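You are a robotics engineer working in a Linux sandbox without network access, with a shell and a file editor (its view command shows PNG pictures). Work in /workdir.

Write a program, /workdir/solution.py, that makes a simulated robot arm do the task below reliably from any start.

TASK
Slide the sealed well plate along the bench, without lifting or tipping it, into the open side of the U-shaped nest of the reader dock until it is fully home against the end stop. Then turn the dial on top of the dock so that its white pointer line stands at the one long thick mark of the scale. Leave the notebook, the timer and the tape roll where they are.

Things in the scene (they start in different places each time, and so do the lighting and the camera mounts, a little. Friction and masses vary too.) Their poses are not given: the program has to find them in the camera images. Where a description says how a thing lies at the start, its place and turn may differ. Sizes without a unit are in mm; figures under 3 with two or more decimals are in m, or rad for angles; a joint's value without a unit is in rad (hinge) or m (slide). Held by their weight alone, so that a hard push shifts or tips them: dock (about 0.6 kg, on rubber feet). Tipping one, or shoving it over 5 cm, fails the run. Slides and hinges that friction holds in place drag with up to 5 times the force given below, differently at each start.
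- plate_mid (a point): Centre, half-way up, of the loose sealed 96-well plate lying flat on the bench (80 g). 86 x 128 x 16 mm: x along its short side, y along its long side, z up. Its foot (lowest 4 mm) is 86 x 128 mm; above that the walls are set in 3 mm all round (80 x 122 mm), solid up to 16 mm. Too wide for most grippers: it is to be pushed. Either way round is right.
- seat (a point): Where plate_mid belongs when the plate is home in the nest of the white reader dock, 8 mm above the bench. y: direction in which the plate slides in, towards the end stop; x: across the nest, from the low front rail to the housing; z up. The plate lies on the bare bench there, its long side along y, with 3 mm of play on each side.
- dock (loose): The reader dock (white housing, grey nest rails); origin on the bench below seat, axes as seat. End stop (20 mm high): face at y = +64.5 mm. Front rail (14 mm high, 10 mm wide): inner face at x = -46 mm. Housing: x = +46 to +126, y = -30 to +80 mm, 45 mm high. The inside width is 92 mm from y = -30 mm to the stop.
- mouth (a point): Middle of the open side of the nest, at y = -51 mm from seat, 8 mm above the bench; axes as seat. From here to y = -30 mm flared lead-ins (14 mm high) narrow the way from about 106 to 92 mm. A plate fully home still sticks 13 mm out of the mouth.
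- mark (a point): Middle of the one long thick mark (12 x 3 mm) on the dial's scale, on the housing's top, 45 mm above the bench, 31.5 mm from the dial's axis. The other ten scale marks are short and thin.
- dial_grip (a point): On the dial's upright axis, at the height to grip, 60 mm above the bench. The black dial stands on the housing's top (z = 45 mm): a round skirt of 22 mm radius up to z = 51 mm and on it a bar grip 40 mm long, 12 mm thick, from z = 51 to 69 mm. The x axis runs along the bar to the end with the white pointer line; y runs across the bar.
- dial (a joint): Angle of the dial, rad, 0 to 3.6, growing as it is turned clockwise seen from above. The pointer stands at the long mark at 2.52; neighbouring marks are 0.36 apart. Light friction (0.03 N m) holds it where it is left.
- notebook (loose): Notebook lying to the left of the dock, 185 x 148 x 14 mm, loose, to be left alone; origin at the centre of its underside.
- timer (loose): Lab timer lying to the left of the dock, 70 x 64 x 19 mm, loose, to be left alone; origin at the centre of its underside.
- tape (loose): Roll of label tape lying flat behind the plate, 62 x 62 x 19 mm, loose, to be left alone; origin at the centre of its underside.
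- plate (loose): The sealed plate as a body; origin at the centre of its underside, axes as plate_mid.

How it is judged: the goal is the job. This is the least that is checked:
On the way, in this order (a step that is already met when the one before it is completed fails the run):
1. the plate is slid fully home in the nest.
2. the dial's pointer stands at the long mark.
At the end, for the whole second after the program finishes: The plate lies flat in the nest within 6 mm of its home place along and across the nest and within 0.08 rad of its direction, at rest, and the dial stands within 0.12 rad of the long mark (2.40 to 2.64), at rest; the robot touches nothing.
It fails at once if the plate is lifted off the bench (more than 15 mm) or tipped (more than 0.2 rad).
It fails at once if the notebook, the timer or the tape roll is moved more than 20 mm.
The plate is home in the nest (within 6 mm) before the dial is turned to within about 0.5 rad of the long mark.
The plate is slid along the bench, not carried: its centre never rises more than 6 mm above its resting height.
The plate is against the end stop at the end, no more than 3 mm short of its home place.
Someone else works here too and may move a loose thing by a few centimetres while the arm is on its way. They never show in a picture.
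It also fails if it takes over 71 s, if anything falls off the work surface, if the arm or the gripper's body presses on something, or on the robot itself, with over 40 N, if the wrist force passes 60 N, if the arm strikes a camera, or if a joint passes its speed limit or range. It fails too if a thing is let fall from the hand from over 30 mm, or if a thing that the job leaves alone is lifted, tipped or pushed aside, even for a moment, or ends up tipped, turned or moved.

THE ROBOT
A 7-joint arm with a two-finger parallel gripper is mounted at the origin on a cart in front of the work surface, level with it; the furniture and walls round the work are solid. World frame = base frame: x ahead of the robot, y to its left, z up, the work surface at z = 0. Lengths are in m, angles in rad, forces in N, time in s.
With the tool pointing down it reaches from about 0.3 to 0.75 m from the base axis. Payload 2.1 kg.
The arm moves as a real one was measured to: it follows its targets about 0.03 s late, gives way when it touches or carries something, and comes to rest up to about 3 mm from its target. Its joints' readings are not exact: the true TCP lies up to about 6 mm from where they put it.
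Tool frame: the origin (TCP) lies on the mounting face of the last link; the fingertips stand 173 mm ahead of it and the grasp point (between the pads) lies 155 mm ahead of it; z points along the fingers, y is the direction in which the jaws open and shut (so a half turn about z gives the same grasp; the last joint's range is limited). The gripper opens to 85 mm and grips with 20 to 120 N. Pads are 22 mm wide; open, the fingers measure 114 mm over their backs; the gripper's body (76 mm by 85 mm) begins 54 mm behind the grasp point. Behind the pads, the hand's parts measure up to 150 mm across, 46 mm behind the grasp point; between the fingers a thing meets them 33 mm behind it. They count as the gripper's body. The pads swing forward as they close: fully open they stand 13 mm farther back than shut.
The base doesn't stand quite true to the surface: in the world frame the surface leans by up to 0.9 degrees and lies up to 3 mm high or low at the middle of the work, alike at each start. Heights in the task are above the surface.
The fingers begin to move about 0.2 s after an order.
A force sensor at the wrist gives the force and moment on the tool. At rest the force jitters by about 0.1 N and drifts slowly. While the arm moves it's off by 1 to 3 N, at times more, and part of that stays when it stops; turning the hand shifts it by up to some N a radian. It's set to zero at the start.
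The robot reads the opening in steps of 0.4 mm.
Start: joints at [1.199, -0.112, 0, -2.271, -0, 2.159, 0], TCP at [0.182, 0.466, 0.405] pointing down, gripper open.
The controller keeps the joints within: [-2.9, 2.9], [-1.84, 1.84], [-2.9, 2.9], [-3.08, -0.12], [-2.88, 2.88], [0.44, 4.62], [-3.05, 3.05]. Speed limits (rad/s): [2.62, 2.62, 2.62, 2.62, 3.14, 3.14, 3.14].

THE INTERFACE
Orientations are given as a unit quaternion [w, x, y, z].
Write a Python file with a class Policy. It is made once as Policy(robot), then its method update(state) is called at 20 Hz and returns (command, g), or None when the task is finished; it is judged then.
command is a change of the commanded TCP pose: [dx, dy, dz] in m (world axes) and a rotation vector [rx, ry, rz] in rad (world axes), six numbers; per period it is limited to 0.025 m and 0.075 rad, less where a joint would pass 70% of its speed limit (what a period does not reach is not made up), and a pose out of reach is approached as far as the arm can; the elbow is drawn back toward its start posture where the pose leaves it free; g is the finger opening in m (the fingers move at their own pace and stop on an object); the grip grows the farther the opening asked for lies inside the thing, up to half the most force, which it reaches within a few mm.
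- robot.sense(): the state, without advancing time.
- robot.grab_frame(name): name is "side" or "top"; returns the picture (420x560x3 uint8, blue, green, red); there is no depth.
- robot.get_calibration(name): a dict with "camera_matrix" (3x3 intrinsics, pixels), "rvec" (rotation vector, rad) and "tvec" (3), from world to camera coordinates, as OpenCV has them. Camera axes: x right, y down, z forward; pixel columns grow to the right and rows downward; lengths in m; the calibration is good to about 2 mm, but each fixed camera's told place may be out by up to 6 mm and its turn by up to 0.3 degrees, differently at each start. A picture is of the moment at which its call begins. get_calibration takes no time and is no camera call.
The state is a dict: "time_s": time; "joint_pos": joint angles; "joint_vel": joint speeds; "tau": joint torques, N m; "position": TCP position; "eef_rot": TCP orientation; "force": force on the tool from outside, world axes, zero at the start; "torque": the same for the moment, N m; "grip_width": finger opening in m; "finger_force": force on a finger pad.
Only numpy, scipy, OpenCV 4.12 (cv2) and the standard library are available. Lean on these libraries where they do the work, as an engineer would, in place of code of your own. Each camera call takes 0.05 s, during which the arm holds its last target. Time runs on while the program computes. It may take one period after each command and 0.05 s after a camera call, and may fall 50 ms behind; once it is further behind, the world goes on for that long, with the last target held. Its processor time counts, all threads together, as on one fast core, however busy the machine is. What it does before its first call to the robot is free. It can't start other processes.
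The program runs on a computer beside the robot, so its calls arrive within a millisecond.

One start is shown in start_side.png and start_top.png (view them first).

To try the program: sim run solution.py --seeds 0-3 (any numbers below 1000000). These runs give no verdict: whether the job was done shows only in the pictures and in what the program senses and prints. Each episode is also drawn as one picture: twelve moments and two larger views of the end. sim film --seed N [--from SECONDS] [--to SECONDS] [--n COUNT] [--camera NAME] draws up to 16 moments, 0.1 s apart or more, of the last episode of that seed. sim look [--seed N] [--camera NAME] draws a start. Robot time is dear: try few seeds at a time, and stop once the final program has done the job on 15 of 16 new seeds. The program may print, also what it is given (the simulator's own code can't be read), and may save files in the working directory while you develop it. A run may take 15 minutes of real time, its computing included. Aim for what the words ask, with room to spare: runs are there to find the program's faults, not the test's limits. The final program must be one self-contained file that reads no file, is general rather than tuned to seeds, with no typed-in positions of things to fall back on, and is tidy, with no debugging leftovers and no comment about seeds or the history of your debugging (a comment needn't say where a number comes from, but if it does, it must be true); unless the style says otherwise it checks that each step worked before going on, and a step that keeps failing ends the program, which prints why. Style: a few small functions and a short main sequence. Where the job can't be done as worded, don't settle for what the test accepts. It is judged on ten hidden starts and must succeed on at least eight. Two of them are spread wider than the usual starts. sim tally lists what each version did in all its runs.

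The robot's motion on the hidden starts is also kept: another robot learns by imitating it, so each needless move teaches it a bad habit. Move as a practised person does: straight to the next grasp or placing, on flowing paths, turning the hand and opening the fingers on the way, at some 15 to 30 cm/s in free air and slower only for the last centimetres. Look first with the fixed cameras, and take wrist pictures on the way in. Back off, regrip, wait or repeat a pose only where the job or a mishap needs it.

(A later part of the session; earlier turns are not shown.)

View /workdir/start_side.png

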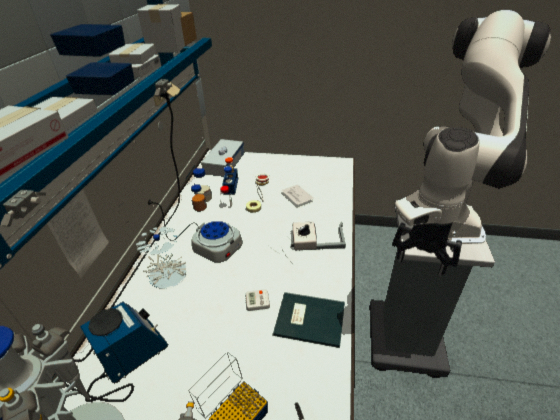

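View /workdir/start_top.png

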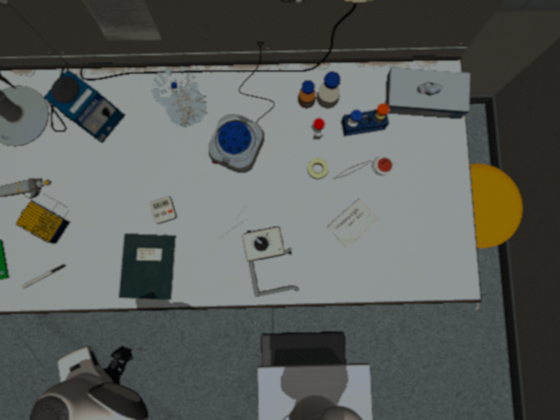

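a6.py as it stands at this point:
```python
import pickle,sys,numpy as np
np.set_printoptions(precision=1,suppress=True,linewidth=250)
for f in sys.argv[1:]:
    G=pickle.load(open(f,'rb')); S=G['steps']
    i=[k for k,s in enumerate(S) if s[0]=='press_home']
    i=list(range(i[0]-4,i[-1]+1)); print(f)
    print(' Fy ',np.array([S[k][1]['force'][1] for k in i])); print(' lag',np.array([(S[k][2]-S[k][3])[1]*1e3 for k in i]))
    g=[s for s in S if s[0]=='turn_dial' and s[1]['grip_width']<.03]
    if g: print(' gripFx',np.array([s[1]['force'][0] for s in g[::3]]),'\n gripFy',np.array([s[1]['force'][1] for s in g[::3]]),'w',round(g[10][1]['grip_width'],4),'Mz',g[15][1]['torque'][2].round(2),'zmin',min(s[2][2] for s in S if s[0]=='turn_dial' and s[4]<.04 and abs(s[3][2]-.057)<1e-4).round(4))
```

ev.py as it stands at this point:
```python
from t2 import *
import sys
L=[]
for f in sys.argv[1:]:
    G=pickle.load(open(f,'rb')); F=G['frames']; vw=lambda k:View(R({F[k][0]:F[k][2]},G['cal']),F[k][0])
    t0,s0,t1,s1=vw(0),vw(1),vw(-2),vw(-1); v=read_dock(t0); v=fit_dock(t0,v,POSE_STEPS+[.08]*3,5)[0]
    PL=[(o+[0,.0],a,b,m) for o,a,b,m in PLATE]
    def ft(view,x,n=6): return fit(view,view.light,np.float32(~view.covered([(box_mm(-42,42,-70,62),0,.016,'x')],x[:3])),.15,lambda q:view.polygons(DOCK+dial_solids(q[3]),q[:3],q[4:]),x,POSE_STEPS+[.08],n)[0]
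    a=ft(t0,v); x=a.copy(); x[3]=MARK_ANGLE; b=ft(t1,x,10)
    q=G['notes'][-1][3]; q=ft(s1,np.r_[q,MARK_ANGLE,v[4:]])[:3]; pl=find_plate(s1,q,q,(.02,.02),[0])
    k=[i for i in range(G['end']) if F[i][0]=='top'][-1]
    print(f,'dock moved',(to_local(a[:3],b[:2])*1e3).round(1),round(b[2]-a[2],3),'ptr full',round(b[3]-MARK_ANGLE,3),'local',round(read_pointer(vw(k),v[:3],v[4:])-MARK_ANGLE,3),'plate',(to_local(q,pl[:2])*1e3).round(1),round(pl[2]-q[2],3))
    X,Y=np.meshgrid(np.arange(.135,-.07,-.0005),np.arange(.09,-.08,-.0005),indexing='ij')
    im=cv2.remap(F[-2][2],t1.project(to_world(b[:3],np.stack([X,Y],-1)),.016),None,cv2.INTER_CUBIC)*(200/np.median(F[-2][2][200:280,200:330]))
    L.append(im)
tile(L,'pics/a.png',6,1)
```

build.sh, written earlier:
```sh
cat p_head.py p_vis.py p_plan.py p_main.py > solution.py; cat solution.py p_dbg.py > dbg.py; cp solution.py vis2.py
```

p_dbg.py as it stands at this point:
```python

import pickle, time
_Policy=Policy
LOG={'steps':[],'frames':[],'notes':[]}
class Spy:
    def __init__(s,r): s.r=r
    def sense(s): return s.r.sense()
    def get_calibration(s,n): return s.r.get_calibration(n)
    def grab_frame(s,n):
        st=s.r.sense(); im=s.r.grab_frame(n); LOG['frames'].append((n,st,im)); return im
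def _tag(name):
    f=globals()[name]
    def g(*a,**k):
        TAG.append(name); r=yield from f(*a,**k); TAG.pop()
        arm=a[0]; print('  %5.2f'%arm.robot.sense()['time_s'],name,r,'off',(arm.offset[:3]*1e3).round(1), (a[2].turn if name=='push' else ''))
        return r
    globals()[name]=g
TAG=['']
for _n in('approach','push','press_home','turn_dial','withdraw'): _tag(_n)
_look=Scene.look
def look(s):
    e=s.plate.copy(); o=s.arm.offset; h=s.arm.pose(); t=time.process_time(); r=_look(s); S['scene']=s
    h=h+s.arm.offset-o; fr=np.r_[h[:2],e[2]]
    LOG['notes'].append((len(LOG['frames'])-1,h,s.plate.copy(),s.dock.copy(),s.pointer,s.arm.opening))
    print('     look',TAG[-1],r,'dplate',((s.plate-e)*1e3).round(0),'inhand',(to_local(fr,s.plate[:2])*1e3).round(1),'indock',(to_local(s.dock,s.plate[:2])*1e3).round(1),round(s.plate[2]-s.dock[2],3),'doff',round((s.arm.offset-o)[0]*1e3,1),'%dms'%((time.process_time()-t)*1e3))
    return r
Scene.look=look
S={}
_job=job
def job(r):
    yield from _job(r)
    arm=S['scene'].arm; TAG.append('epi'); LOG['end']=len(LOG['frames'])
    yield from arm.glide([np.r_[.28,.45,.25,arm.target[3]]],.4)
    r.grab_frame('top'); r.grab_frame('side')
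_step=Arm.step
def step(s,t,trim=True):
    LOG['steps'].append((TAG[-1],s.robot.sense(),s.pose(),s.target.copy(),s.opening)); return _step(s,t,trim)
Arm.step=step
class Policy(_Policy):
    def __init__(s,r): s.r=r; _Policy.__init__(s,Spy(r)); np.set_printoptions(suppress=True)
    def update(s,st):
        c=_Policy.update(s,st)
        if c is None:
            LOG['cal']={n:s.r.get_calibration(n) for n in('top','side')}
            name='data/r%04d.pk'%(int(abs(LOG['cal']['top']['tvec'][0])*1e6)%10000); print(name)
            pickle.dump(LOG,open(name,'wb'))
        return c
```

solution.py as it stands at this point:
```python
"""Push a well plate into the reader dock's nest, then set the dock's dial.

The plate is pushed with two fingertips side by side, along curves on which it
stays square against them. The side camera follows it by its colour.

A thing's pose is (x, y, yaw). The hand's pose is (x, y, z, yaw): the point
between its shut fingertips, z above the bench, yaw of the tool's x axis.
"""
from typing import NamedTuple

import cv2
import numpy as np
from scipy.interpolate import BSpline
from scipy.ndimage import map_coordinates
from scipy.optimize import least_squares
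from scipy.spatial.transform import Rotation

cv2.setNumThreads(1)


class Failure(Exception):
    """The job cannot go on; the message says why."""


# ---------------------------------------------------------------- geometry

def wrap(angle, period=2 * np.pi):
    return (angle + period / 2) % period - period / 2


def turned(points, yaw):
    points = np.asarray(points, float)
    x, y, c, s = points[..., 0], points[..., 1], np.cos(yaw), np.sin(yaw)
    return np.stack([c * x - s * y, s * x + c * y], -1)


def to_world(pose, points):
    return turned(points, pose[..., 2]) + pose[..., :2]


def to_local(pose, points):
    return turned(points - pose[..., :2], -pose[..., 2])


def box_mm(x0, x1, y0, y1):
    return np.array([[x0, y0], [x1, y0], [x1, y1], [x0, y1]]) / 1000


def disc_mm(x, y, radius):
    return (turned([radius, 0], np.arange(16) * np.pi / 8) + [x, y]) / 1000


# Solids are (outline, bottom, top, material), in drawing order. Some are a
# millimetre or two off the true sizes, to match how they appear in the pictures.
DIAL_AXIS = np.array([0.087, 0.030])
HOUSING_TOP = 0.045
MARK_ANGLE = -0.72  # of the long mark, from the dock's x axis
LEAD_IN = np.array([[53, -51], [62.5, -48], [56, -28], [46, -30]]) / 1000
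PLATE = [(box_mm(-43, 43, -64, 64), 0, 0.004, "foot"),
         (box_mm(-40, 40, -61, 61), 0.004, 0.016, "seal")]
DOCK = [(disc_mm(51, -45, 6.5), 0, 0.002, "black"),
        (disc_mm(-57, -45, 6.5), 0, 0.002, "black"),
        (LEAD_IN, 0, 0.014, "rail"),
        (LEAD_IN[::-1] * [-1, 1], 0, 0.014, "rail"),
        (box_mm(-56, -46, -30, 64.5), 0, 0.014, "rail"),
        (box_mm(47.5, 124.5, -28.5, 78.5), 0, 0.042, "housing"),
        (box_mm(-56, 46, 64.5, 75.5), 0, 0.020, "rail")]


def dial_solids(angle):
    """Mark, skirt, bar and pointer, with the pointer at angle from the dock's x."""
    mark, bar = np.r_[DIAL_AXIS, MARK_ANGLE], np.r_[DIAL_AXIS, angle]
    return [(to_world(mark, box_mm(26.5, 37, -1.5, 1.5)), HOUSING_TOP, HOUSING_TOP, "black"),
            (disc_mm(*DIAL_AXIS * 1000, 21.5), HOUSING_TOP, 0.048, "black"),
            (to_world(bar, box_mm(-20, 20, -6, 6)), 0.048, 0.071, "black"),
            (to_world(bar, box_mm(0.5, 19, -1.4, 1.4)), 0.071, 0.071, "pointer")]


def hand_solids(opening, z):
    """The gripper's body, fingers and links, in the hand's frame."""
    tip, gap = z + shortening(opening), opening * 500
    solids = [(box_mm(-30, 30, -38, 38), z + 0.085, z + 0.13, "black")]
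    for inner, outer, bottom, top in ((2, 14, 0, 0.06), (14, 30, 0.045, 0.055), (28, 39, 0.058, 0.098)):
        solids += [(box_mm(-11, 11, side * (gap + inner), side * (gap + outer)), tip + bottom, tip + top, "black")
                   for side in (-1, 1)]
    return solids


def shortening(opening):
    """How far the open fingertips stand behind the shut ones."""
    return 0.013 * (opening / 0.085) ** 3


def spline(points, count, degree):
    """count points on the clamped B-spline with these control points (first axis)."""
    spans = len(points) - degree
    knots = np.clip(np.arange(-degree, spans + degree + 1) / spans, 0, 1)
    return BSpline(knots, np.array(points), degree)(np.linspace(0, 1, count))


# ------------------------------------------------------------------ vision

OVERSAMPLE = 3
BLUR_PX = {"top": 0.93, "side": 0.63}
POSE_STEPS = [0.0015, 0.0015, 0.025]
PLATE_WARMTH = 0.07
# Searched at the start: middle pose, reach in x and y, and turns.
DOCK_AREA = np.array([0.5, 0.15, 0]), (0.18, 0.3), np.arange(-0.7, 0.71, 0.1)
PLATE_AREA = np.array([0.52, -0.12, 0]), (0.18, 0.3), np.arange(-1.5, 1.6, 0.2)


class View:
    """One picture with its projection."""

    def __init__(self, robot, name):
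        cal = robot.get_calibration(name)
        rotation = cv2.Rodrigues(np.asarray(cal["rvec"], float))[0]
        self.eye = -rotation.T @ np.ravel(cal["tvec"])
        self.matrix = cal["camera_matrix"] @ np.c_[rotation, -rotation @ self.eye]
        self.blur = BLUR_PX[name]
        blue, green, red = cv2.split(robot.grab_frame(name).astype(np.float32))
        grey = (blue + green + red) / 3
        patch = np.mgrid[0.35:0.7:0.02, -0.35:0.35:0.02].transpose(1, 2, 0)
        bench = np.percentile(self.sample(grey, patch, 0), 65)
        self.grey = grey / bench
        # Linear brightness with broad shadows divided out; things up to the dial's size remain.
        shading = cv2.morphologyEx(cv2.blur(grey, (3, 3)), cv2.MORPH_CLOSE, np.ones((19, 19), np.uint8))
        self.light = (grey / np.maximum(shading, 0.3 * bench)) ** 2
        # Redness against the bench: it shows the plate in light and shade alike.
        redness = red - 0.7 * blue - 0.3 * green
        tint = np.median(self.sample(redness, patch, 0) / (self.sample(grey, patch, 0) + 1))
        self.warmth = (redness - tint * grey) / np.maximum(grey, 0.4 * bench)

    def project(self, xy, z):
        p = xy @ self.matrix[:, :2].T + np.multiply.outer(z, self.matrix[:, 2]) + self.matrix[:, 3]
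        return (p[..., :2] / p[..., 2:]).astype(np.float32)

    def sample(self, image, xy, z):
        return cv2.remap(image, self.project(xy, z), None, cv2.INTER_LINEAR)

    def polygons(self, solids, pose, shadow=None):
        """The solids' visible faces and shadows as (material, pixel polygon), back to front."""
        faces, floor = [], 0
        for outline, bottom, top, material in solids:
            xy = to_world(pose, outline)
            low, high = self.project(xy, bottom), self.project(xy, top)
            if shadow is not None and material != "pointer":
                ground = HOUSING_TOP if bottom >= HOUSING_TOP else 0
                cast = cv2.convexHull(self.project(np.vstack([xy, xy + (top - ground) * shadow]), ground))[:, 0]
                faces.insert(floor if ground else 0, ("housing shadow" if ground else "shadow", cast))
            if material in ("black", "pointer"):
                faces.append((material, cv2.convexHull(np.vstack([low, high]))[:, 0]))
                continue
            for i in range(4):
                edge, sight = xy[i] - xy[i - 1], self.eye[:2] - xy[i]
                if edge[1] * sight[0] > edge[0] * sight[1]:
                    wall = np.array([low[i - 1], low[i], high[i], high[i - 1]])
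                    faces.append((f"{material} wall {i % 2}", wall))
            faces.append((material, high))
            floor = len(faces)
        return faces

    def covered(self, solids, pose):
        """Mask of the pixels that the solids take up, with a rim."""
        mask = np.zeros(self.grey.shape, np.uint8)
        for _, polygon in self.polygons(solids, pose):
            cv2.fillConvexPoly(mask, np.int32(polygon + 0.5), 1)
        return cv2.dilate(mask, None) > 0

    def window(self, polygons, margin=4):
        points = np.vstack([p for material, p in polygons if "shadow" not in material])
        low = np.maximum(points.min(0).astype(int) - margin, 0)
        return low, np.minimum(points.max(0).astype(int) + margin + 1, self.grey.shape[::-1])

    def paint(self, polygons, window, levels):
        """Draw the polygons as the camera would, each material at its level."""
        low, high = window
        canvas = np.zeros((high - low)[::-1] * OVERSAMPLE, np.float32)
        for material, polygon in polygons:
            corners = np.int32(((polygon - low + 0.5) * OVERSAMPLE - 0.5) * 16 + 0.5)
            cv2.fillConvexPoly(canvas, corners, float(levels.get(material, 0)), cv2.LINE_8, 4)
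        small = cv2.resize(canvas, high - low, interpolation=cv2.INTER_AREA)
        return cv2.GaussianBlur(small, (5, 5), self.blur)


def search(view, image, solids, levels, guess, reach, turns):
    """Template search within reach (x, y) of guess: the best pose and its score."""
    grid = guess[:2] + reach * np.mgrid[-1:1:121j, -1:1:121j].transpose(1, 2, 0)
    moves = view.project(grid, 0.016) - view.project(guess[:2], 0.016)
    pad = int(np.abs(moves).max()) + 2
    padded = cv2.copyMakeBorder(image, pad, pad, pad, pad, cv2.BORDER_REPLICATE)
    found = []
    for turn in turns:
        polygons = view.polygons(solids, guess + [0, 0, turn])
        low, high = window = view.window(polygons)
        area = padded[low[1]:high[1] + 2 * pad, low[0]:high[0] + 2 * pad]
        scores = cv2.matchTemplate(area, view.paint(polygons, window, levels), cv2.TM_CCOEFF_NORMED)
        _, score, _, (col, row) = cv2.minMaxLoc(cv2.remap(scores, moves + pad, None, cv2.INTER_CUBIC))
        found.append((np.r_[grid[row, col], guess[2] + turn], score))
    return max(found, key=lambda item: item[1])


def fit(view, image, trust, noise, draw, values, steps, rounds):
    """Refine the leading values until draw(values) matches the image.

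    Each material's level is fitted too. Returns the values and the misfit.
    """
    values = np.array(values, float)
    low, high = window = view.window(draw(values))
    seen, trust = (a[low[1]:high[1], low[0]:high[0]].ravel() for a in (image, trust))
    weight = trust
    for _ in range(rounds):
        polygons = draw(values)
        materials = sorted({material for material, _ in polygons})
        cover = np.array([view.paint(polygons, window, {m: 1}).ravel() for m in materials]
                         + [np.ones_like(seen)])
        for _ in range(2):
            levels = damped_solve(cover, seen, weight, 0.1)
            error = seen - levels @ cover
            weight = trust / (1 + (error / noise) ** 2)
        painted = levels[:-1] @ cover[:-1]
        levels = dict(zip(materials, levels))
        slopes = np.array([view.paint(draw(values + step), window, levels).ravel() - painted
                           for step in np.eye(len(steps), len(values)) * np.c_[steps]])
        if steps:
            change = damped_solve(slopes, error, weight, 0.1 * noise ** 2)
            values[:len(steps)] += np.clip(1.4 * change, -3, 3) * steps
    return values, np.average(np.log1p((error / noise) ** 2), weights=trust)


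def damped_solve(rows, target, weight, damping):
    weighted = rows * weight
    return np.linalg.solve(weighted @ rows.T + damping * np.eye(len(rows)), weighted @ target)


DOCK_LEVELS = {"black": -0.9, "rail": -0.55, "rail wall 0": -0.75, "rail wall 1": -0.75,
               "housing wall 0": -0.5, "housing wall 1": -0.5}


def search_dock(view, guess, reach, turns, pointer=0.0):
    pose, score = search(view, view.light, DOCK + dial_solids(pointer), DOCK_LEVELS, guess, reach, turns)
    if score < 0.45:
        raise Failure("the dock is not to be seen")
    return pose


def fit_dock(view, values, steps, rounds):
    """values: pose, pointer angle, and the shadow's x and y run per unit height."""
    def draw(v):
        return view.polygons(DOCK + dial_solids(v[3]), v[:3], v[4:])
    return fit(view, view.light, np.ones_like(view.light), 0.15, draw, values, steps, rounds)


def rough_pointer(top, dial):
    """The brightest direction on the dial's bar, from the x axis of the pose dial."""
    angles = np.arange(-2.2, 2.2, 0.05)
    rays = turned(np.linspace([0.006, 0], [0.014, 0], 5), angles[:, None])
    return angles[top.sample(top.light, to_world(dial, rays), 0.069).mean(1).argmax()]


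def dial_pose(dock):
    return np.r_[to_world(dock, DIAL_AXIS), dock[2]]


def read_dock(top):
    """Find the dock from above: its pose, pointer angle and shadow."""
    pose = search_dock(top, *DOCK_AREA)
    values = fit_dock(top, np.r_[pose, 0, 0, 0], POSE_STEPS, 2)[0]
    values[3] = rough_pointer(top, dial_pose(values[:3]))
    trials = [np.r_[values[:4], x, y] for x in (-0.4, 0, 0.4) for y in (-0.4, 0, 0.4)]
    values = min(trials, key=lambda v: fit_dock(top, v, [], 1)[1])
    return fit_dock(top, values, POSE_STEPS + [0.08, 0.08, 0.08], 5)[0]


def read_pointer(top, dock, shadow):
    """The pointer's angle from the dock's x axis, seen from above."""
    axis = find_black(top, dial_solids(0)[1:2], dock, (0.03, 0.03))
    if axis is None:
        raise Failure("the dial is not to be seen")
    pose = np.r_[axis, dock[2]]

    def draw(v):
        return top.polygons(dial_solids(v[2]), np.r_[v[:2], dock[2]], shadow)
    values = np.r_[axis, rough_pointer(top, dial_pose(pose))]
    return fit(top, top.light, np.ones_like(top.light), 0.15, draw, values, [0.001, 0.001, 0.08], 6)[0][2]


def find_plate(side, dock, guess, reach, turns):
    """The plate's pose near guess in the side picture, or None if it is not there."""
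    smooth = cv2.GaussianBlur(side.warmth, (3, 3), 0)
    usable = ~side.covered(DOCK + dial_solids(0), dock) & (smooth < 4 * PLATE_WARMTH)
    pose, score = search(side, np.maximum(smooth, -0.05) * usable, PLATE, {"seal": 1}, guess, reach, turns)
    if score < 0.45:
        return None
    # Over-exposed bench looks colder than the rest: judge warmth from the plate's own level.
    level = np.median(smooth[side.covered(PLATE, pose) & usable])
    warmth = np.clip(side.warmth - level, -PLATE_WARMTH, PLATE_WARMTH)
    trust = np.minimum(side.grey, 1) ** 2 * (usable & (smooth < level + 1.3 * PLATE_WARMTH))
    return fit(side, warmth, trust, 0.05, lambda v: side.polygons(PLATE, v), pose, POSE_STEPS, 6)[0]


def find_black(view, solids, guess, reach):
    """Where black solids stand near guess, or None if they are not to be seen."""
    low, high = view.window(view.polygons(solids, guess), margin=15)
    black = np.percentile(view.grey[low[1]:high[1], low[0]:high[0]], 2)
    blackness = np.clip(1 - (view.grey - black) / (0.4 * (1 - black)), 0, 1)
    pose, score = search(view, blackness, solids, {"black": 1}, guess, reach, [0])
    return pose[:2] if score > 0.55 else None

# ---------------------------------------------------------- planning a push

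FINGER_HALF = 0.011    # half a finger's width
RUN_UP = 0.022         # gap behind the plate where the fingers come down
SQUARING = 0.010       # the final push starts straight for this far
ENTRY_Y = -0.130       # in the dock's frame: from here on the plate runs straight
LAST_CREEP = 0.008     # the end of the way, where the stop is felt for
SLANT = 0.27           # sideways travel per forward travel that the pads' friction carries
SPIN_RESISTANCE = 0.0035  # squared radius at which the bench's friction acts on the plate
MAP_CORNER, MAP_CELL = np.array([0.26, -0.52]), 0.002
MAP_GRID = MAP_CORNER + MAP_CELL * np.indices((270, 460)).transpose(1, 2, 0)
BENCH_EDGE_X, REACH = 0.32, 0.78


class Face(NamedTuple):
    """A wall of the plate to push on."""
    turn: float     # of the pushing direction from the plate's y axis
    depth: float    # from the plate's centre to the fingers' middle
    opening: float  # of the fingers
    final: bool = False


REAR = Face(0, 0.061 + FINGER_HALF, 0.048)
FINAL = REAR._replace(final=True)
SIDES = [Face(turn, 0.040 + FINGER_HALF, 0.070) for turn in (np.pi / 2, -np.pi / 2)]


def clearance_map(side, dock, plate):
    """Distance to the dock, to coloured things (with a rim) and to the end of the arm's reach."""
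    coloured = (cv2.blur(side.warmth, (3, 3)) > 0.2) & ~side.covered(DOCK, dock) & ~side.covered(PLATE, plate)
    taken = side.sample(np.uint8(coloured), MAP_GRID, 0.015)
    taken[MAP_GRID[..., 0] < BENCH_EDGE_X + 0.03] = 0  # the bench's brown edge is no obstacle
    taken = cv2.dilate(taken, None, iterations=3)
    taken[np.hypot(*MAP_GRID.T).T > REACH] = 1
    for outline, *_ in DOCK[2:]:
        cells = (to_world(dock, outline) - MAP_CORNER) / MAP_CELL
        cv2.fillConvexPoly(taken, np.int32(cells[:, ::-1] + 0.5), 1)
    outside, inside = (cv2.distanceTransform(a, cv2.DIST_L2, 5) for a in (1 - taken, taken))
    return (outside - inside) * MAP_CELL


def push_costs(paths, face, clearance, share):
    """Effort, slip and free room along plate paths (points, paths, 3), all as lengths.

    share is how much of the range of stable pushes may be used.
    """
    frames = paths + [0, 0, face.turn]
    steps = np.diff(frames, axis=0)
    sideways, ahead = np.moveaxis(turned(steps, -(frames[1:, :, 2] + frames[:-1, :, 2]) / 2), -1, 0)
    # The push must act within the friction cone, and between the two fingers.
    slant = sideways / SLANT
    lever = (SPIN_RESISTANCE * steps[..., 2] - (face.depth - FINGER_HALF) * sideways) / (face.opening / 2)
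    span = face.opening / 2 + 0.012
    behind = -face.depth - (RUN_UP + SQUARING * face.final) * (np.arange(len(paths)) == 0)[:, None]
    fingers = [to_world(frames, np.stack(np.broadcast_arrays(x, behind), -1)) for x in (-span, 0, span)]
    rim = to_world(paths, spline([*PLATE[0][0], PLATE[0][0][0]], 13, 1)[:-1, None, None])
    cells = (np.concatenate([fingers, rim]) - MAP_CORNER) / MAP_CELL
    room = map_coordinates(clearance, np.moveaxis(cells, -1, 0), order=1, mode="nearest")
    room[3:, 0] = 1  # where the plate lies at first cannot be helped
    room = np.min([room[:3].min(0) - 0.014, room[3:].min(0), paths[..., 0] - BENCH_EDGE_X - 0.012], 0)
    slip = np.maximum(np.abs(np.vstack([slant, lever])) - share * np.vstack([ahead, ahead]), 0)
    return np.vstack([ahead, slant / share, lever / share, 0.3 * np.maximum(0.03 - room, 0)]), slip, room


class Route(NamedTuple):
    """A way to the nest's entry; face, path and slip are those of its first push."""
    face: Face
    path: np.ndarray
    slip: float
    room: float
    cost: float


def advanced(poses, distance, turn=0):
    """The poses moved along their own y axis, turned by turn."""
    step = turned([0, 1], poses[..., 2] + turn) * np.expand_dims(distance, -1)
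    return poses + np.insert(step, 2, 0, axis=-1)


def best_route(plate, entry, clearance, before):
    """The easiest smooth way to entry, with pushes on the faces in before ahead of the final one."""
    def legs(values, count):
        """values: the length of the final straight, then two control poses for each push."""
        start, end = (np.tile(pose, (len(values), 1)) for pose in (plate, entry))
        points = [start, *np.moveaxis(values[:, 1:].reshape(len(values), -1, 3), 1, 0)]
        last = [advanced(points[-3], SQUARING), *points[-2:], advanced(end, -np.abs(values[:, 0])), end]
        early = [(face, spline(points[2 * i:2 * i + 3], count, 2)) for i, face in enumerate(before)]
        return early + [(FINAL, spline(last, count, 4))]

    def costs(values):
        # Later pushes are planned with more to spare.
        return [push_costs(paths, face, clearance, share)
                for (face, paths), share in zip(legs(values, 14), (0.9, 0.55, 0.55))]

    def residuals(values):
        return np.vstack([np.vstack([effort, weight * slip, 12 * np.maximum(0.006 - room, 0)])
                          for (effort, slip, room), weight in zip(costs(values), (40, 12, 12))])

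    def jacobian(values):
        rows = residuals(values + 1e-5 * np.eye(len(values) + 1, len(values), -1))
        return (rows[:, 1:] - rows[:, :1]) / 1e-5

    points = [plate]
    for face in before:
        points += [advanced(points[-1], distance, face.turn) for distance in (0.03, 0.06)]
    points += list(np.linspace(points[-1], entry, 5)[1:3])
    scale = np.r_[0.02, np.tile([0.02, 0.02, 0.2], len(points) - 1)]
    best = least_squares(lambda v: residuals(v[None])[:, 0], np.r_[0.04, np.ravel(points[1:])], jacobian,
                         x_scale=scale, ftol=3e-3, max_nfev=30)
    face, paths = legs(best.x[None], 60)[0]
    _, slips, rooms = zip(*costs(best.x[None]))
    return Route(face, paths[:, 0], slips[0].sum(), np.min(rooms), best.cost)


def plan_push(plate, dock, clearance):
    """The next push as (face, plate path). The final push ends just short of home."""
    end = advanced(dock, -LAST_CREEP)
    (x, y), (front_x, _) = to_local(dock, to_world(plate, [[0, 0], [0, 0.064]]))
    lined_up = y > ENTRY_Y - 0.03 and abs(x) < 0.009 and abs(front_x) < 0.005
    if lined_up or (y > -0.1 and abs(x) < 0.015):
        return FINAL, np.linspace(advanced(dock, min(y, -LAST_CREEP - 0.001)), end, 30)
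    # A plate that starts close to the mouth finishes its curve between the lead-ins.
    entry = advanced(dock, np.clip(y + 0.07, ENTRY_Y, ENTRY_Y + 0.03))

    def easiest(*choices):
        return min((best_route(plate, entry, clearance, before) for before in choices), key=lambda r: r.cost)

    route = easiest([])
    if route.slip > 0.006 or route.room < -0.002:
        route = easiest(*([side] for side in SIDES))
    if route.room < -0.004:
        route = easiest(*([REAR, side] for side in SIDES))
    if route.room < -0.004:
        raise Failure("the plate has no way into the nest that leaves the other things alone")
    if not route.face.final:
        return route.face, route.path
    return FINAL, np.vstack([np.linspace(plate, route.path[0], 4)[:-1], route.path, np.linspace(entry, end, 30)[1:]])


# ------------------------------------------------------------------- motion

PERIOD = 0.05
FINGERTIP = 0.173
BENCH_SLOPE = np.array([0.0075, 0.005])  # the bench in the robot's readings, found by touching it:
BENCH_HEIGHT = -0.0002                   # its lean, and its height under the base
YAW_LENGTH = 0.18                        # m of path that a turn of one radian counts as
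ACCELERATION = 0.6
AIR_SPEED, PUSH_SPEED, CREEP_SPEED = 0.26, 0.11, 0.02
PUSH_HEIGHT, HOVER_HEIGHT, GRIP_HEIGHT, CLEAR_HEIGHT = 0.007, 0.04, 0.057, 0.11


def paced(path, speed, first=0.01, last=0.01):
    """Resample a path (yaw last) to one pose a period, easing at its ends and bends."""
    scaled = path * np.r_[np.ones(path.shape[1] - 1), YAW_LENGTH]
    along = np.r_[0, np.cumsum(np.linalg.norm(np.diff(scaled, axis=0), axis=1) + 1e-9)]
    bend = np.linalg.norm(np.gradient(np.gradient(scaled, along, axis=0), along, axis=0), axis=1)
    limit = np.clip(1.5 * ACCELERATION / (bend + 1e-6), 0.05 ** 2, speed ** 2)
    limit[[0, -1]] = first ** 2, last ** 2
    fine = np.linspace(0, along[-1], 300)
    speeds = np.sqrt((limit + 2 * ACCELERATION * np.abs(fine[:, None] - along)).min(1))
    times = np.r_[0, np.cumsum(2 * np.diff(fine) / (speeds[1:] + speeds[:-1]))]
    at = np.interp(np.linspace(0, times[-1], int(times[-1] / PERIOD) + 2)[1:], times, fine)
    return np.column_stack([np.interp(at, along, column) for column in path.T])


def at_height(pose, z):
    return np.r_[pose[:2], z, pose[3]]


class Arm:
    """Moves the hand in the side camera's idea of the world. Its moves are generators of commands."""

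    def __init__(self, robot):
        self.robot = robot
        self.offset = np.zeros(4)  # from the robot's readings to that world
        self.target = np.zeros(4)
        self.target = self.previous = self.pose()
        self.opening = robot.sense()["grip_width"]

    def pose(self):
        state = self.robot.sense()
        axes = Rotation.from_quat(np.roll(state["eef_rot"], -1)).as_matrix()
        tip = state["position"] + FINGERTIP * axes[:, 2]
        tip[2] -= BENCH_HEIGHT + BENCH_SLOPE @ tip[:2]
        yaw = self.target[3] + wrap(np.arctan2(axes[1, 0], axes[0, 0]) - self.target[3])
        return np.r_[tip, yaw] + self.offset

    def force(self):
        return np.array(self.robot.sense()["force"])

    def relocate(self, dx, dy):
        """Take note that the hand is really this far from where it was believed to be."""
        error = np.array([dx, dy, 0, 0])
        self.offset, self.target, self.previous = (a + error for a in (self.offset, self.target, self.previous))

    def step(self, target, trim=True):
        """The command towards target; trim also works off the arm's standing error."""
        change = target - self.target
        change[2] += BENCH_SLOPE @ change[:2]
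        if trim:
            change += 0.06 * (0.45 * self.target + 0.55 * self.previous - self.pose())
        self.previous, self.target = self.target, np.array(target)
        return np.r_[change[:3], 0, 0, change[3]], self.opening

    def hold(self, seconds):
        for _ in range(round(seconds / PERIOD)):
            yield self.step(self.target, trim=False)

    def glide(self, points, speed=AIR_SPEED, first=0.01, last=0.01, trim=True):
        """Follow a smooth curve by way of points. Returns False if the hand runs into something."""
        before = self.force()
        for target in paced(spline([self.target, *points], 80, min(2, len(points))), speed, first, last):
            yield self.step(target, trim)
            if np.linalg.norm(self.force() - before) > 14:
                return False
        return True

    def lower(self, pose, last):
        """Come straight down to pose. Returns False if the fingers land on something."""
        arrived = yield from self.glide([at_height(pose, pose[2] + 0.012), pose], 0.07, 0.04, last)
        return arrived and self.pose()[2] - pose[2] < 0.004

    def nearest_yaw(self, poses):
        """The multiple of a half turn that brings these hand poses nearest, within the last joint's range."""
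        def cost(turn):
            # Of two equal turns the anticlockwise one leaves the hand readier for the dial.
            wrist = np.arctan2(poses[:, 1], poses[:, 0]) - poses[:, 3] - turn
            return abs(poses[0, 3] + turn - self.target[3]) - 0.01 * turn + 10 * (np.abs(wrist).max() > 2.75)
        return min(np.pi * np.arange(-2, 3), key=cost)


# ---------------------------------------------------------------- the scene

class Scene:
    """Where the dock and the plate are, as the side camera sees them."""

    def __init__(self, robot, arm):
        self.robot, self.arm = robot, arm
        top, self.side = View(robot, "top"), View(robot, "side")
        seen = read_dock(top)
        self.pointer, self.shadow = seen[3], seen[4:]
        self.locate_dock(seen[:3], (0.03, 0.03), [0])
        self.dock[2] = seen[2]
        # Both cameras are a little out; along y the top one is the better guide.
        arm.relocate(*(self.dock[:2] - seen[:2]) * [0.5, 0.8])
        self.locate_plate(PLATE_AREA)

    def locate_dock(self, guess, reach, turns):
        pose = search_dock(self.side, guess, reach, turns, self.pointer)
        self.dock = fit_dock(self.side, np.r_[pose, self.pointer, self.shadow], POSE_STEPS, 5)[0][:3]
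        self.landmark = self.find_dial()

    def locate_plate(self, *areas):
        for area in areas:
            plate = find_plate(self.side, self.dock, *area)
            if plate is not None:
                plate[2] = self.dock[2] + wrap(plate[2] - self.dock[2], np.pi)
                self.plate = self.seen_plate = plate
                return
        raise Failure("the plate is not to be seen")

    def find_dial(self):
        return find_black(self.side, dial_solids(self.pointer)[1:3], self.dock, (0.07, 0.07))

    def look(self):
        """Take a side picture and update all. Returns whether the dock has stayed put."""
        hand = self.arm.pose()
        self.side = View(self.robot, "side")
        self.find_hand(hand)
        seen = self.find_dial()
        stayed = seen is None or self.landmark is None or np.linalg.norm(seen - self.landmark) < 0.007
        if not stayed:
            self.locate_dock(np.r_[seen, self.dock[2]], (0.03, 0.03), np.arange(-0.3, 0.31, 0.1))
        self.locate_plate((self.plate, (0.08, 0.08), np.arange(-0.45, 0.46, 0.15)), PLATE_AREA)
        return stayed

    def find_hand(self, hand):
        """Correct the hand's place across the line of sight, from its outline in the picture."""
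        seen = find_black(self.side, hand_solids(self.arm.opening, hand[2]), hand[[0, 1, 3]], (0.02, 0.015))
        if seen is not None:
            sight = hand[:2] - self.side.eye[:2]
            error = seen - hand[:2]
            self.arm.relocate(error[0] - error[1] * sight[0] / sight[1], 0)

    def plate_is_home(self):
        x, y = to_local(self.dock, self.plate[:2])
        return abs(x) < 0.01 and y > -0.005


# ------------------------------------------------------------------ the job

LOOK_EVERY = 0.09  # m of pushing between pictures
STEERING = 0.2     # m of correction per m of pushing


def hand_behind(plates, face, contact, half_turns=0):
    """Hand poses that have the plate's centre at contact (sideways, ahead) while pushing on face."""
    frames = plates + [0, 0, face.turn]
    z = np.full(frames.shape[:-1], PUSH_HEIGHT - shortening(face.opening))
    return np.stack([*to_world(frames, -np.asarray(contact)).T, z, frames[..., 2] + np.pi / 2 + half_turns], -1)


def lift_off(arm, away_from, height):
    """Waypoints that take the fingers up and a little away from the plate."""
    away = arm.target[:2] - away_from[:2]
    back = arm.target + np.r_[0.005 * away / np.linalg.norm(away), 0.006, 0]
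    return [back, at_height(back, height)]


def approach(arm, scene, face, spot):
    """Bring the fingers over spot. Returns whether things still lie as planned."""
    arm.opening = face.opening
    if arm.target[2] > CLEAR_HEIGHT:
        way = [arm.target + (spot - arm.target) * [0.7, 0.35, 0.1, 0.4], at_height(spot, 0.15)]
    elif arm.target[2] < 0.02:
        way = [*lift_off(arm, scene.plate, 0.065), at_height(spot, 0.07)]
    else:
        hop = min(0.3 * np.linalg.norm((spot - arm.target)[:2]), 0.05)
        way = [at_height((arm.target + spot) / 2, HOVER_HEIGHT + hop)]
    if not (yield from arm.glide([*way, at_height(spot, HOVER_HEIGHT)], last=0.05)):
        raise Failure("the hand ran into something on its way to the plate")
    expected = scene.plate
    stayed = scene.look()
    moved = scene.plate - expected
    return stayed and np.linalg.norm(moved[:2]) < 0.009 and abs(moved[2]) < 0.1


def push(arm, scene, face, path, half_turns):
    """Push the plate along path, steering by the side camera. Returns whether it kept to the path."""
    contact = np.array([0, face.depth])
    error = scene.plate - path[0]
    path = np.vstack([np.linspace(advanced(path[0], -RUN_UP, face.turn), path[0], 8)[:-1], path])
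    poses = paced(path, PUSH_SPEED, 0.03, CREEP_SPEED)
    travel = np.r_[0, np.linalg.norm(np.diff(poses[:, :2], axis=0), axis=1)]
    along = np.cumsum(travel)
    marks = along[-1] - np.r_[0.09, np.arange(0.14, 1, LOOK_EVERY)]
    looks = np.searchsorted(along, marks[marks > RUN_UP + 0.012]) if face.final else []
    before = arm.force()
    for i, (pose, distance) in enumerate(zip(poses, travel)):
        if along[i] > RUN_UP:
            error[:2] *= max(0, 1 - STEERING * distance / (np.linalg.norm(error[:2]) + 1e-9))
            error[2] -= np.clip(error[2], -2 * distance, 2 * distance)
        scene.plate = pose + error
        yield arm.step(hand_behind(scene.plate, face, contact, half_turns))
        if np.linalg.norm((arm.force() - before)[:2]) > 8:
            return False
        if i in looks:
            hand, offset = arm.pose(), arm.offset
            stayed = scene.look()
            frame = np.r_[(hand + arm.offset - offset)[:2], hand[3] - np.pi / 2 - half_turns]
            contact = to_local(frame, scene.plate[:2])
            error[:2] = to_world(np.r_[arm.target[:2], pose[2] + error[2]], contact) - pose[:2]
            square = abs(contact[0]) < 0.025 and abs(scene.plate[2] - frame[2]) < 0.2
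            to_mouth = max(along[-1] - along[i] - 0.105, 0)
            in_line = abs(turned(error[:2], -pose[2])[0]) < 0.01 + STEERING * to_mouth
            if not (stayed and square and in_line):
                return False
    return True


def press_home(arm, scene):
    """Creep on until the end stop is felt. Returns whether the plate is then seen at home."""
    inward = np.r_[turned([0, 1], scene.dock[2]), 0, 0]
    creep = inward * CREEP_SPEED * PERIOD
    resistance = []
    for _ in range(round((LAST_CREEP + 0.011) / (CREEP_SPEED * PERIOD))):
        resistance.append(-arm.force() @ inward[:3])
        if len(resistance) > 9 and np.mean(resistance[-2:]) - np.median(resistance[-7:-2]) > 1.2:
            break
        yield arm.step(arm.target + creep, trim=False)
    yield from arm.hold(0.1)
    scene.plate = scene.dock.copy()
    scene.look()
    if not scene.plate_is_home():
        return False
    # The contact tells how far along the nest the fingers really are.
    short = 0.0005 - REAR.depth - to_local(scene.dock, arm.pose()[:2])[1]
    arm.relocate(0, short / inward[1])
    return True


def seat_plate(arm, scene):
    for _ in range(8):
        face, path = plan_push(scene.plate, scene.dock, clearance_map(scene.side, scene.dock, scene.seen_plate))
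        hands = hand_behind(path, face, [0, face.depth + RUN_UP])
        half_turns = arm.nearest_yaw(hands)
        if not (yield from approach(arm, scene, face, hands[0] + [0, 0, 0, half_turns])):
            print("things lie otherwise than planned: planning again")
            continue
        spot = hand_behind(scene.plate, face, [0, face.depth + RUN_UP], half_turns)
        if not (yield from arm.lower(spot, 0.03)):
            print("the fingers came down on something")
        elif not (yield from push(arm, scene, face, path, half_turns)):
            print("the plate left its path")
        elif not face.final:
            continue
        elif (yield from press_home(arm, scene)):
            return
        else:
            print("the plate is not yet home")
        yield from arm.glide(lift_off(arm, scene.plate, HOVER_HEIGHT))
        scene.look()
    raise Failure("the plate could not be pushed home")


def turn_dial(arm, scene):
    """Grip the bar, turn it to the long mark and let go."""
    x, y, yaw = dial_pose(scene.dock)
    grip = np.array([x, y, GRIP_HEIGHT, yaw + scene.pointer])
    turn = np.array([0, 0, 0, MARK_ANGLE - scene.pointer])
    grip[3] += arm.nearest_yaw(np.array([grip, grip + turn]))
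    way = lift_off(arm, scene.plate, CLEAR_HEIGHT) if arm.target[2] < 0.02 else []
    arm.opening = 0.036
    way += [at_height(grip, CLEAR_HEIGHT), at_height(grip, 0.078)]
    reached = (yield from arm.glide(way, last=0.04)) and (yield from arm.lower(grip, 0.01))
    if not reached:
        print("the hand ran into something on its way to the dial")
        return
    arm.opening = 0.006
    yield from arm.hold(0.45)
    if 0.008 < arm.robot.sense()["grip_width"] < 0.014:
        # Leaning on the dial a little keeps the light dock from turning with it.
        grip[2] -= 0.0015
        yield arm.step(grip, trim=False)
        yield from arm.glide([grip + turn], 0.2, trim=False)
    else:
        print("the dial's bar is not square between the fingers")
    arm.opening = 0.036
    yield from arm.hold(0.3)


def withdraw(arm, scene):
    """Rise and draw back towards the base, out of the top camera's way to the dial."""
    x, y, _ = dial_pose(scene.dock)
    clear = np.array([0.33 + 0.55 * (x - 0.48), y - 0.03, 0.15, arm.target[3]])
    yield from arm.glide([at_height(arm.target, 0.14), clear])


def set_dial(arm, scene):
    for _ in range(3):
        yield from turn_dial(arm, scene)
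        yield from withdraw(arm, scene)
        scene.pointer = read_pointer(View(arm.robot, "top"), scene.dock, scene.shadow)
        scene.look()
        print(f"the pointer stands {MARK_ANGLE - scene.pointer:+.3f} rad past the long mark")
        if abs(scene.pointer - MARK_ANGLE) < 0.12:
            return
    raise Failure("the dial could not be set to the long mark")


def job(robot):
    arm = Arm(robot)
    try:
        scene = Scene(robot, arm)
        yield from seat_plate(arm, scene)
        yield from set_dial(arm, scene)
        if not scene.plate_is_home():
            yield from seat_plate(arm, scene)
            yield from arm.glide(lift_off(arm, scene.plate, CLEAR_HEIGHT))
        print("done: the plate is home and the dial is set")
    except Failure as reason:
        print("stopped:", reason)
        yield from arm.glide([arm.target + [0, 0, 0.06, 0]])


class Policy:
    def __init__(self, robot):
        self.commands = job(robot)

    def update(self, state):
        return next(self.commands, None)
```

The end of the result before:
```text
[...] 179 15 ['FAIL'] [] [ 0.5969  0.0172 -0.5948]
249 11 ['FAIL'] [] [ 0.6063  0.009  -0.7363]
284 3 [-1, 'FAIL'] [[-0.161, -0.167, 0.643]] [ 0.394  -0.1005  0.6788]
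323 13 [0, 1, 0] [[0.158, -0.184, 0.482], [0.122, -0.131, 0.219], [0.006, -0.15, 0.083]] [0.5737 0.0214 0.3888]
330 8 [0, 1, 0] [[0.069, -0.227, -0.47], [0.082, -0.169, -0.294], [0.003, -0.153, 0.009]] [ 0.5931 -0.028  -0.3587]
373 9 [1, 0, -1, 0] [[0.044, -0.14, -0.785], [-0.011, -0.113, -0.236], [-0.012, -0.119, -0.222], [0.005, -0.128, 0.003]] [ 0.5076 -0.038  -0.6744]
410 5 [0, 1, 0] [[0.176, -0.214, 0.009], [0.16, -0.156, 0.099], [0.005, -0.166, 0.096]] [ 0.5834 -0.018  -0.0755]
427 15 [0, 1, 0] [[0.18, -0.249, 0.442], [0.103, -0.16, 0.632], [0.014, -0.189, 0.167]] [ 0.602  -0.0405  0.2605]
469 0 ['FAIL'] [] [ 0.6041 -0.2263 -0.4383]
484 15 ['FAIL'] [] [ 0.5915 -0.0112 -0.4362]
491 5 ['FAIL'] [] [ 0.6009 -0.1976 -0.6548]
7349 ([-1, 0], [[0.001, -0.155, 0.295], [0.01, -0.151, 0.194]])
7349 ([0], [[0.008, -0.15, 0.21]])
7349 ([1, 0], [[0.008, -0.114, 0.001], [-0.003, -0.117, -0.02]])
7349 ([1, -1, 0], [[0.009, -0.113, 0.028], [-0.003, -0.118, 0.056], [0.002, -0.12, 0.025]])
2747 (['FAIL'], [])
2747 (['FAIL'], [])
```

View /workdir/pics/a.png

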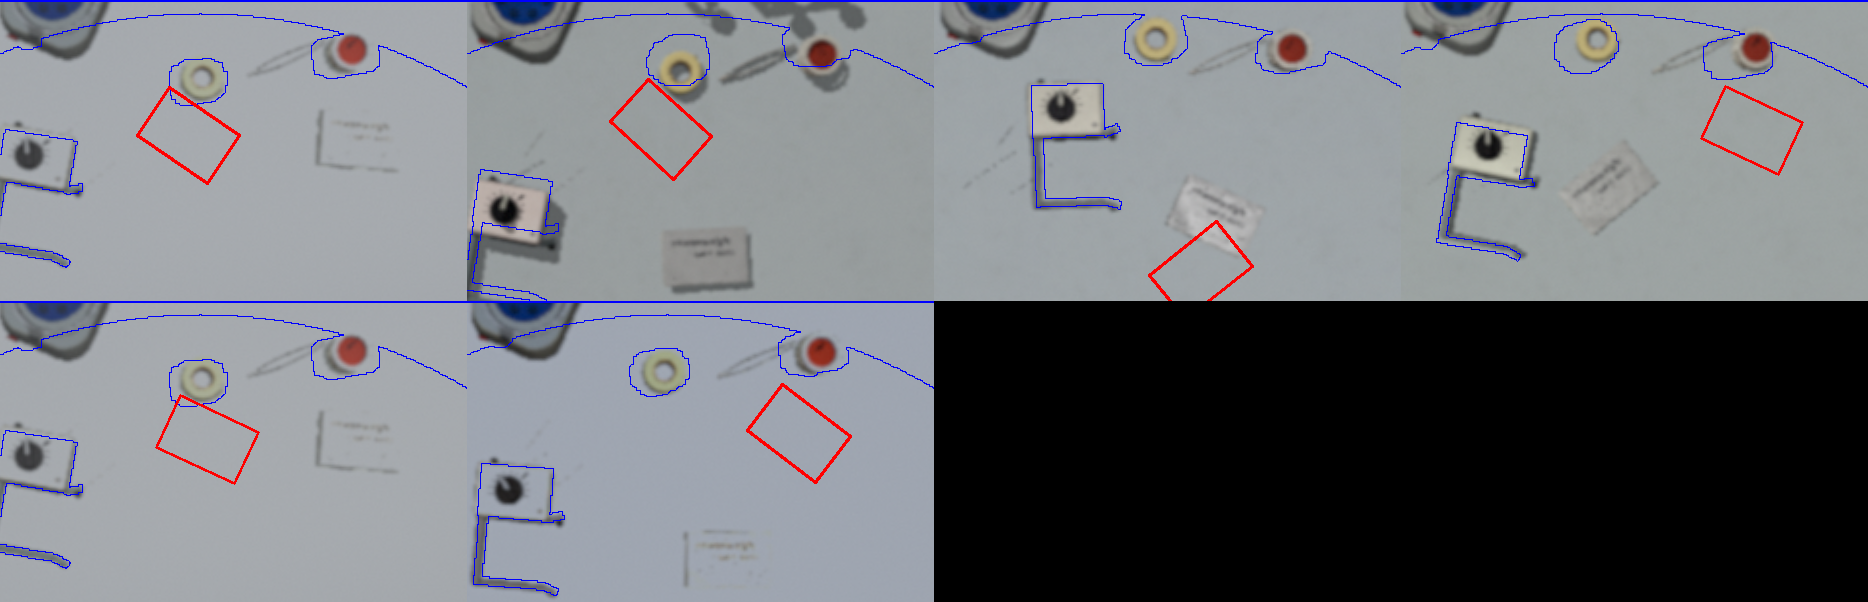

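```bash
cd /workdir; python3 - <<'E'
s=open('p_plan.py').read()
a="    if route.room < -0.004:\n        raise"; assert a in s
open('p_plan.py','w').write(s.replace(a,"    if route.room < -0.006:\n        raise"))
E
sh build.sh; sed -i "s/    arm=S\['scene'\].arm; TAG/    if 'scene' not in S: return\n    arm=S['scene'].arm; TAG/" p_dbg.py; sh build.sh; sim run dbg.py --seeds 101,120,135,13 > out.txt; grep -v "drawn\|turn_dial\|withdraw" out.txt; python3 a6.py $(grep -o 'data/r.*pk' out.txt); python3 ev.py $(grep -o 'data/r.*pk' out.txt); sim run solution.py --seeds 117
```

View /workdir/pics/a.png

```text
seed 101: ran (17.86 s, 0.16 s of it while the program computed)
  peaks (forces smoothed over 0.04 s; joint_speed as a share of its limit): {'wrist_N': 5.12, 'joint_speed': 0.46}
  printed:
         look approach True dplate [ 0. -0. -3.] inhand [73.9 -2.3] indock [   1.1 -155.1] 0.295 doff -1.3 107ms
       3.21 approach True off [-0.7 -6.3  0. ] 
       4.41 push True off [-0.7 -6.3  0. ] -1.5707963267948966
         look approach True dplate [ 2.  1. 13.] inhand [ 2.3 95.3] indock [  10.9 -149.3] 0.2 doff -0.2 101ms
       6.31 approach True off [-0.9 -6.3  0. ] 
         look push True dplate [-0. -6.  7.] inhand [-1.4 68.9] indock [  -0.2 -101. ] 0.007 doff 1.3 76ms
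       8.71 push True off [ 0.4 -6.3  0. ] 0
         look press_home True dplate [ 0.  4. -9.] inhand [ 0.2 68.7] indock [0.5 4.1] -0.009 doff -0.4 90ms
       9.56 press_home True off [ -0.1 -13.2   0. ] 
         look  True dplate [-1. -4. 19.] inhand [106.5  -2.8] indock [-0.2  0.6] 0.01 doff 1.3 106ms
    the pointer stands +0.022 rad past the long mark
    done: the plate is home and the dial is set
    data/r7349.pk
seed 120: ran (19.42 s, 0.23 s of it while the program computed)
  peaks (forces smoothed over 0.04 s; joint_speed as a share of its limit): {'wrist_N': 5.75, 'joint_speed': 0.49}
  printed:
         look approach True dplate [-0. -2. -4.] inhand [-71.4  -4.7] indock [ 114.6 -154.3] -0.143 doff -2.1 80ms
       4.03 approach True off [0.  5.7 0. ] 
       6.03 push True off [0.  5.7 0. ] 1.5707963267948966
         look approach True dplate [-0.  3. -5.] inhand [ 7.2 97. ] indock [   2.4 -144.8] 0.031 doff 0.0 82ms
       7.88 approach True off [0.  5.7 0. ] 
         look push True dplate [ 2. -9.  7.] inhand [-1.  65.6] indock [   1.7 -105.9] 0.007 doff 1.5 85ms
      10.03 push True off [1.6 5.7 0. ] 0
         look press_home True dplate [  1.   4. -25.] inhand [ 1.5 66.6] indock [1.5 4.2] -0.025 doff -1.1 88ms
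      10.78 press_home True off [ 0.5 -3.3  0. ] 
         look  True dplate [-1. -3. -1.] inhand [82.7 -5.7] indock [0.6 1.3] -0.026 doff 0.0 93ms
    the pointer stands -0.064 rad past the long mark
    done: the plate is home and the dial is set
    data/r6953.pk
seed 135: ran (10.09 s, 0.14 s of it while the program computed)
  peaks (forces smoothed over 0.04 s; joint_speed as a share of its limit): {'wrist_N': 2.37, 'joint_speed': 0.27}
  printed:
         look approach True dplate [ 0. -1. -9.] inhand [ 3.9 89. ] indock [  27.8 -194.2] 0.131 doff -5.9 118ms
       3.84 approach True off [-3.9  7.2  0. ] 
         look push True dplate [ 2. -4. 12.] inhand [-2.6 69.9] indock [   9.2 -147.4] 0.213 doff -0.0 94ms
    stopped: the dock is not to be seen
    data/r4080.pk
seed 13: ran (20.39 s, 0.24 s of it while the program computed)
  peaks (forces smoothed over 0.04 s; joint_speed as a share of its limit): {'wrist_N': 5.75, 'joint_speed': 0.37}; upsets: ['plate was moved 32 mm at 2.7 s']
  printed:
         look approach True dplate [-18. -27.  20.] inhand [-79.5 -33.6] indock [ 119.4 -353.5] -0.198 doff -1.4 92ms
       4.04 approach False off [-5.1 -5.8  0. ] 
    things lie otherwise than planned: planning again
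         look approach True dplate [  1.   1. -10.] inhand [ 0.3 94. ] indock [ 120.4 -352.6] -0.208 doff 0.9 92ms
       5.69 approach True off [-4.2 -5.8  0. ] 
         look push True dplate [ -3.  -3. -10.] inhand [-0.4 71.5] indock [ 124.  -277.7] 0.442 doff -2.0 89ms
         look push True dplate [ 3. -2.  3.] inhand [-2.6 71.8] indock [  67.7 -211.6] 0.791 doff 1.0 99ms
         look push True dplate [ 2. -2. 40.] inhand [-3.3 71.8] indock [   6.2 -146.6] 0.194 doff 1.1 93ms
         look push True dplate [-1. -3. -1.] inhand [-1.5 71.9] indock [  -0.3 -100.8] -0.001 doff -0.8 99ms
      11.59 push True off [-4.9 -5.8  0. ] 0
         look press_home True dplate [-0. -1. -0.] inhand [-2.9 68.9] indock [-0.3 -0.8] -0.0 doff 1.5 91ms
      12.34 press_home True off [-3.4 -7.7  0. ] 
         look  True dplate [  1.  -0. -10.] inhand [80.8 18.5] indock [ 1.2 -0.9] -0.01 doff -0.9 97ms
    the pointer stands -0.061 rad past the long mark
    done: the plate is home and the dial is set
    data/r0642.pk
4 run
data/r7349.pk
 Fy  [-0.5 -0.4  0.7  0.7  0.9  0.6 -0.3  0.  -0.4 -0.7 -0.5 -0.4  0.2  0.  -0.  -0.7 -0.2 -0.7 -2.1 -1.9]
 lag [-3.  -2.4 -1.3  0.   1.1  1.1  0.  -1.  -1.8 -2.1 -1.9 -1.5 -1.1 -1.  -1.1 -1.3 -1.5 -1.8 -2.2 -1.7]
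 gripFx [-0.3 -0.4  0.4 -1.1 -2.2 -2.1 -1.2 -1.3 -1.5] 
 gripFy [-0.  -1.3  0.3 -0.2 -0.9 -1.1 -1.2 -1.7 -1.4] w 0.0101 Mz 0.16 zmin 0.0545
data/r6953.pk
 Fy  [-1.3  0.4 -0.8 -0.1  0.4  0.6 -0.2 -0.2 -0.4 -0.8 -0.4 -0.2 -0.1 -0.1 -1.  -1.6 -1.5 -1.6]
 lag [-4.2 -2.9 -1.2  0.6  1.8  1.6  0.3 -0.8 -1.4 -1.5 -1.2 -0.6 -0.3 -0.3 -0.6 -1.3 -1.9 -1.2]
 gripFx [ 0.2 -0.1  0.5  0.9 -0.5 -2.4 -2.2 -1.4 -1.6] 
 gripFy [ 0.3  0.2  0.7  0.6 -0.2 -0.1 -0.8 -0.8 -0.6] w 0.0101 Mz 0.14 zmin 0.0545
data/r7349.pk dock moved [0.4 3.2] -0.028 ptr full 0.015 local 0.008 plate [-0.4 -1.7] 0.012
data/r6953.pk dock moved [-0.4  2.6] -0.023 ptr full 0.03 local 0.039 plate [0.5 0.2] -0.018
seed 117: ran (2.34 s, 0.29 s of it while the program computed)
  peaks (forces smoothed over 0.04 s; joint_speed as a share of its limit): {'wrist_N': 1.5, 'joint_speed': 0.15}
  printed:
    stopped: the plate has no way into the nest that leaves the other things alone
seed 117 drawn, picture: /workdir/pics/film_38_117.png
1 run
Traceback (most recent call last):
  File "/workdir/a6.py", line 6, in <module>
    i=list(range(i[0]-4,i[-1]+1)); print(f)
                 ~^^^
IndexError: list index out of range
Traceback (most recent call last):
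  File "/workdir/ev.py", line 12, in <module>
    print(f,'dock moved',(to_local(a[:3],b[:2])*1e3).round(1),round(b[2]-a[2],3),'ptr full',round(b[3]-MARK_ANGLE,3),'local',round(read_pointer(vw(k),v[:3],v[4:])-MARK_ANGLE,3),'plate',(to_local(q,pl[:2])*1e3).round(1),round(pl[2]-q[2],3))
                                                                                                                                                                                                     ~~^^^^
TypeError: 'NoneType' object is not subscriptable
```

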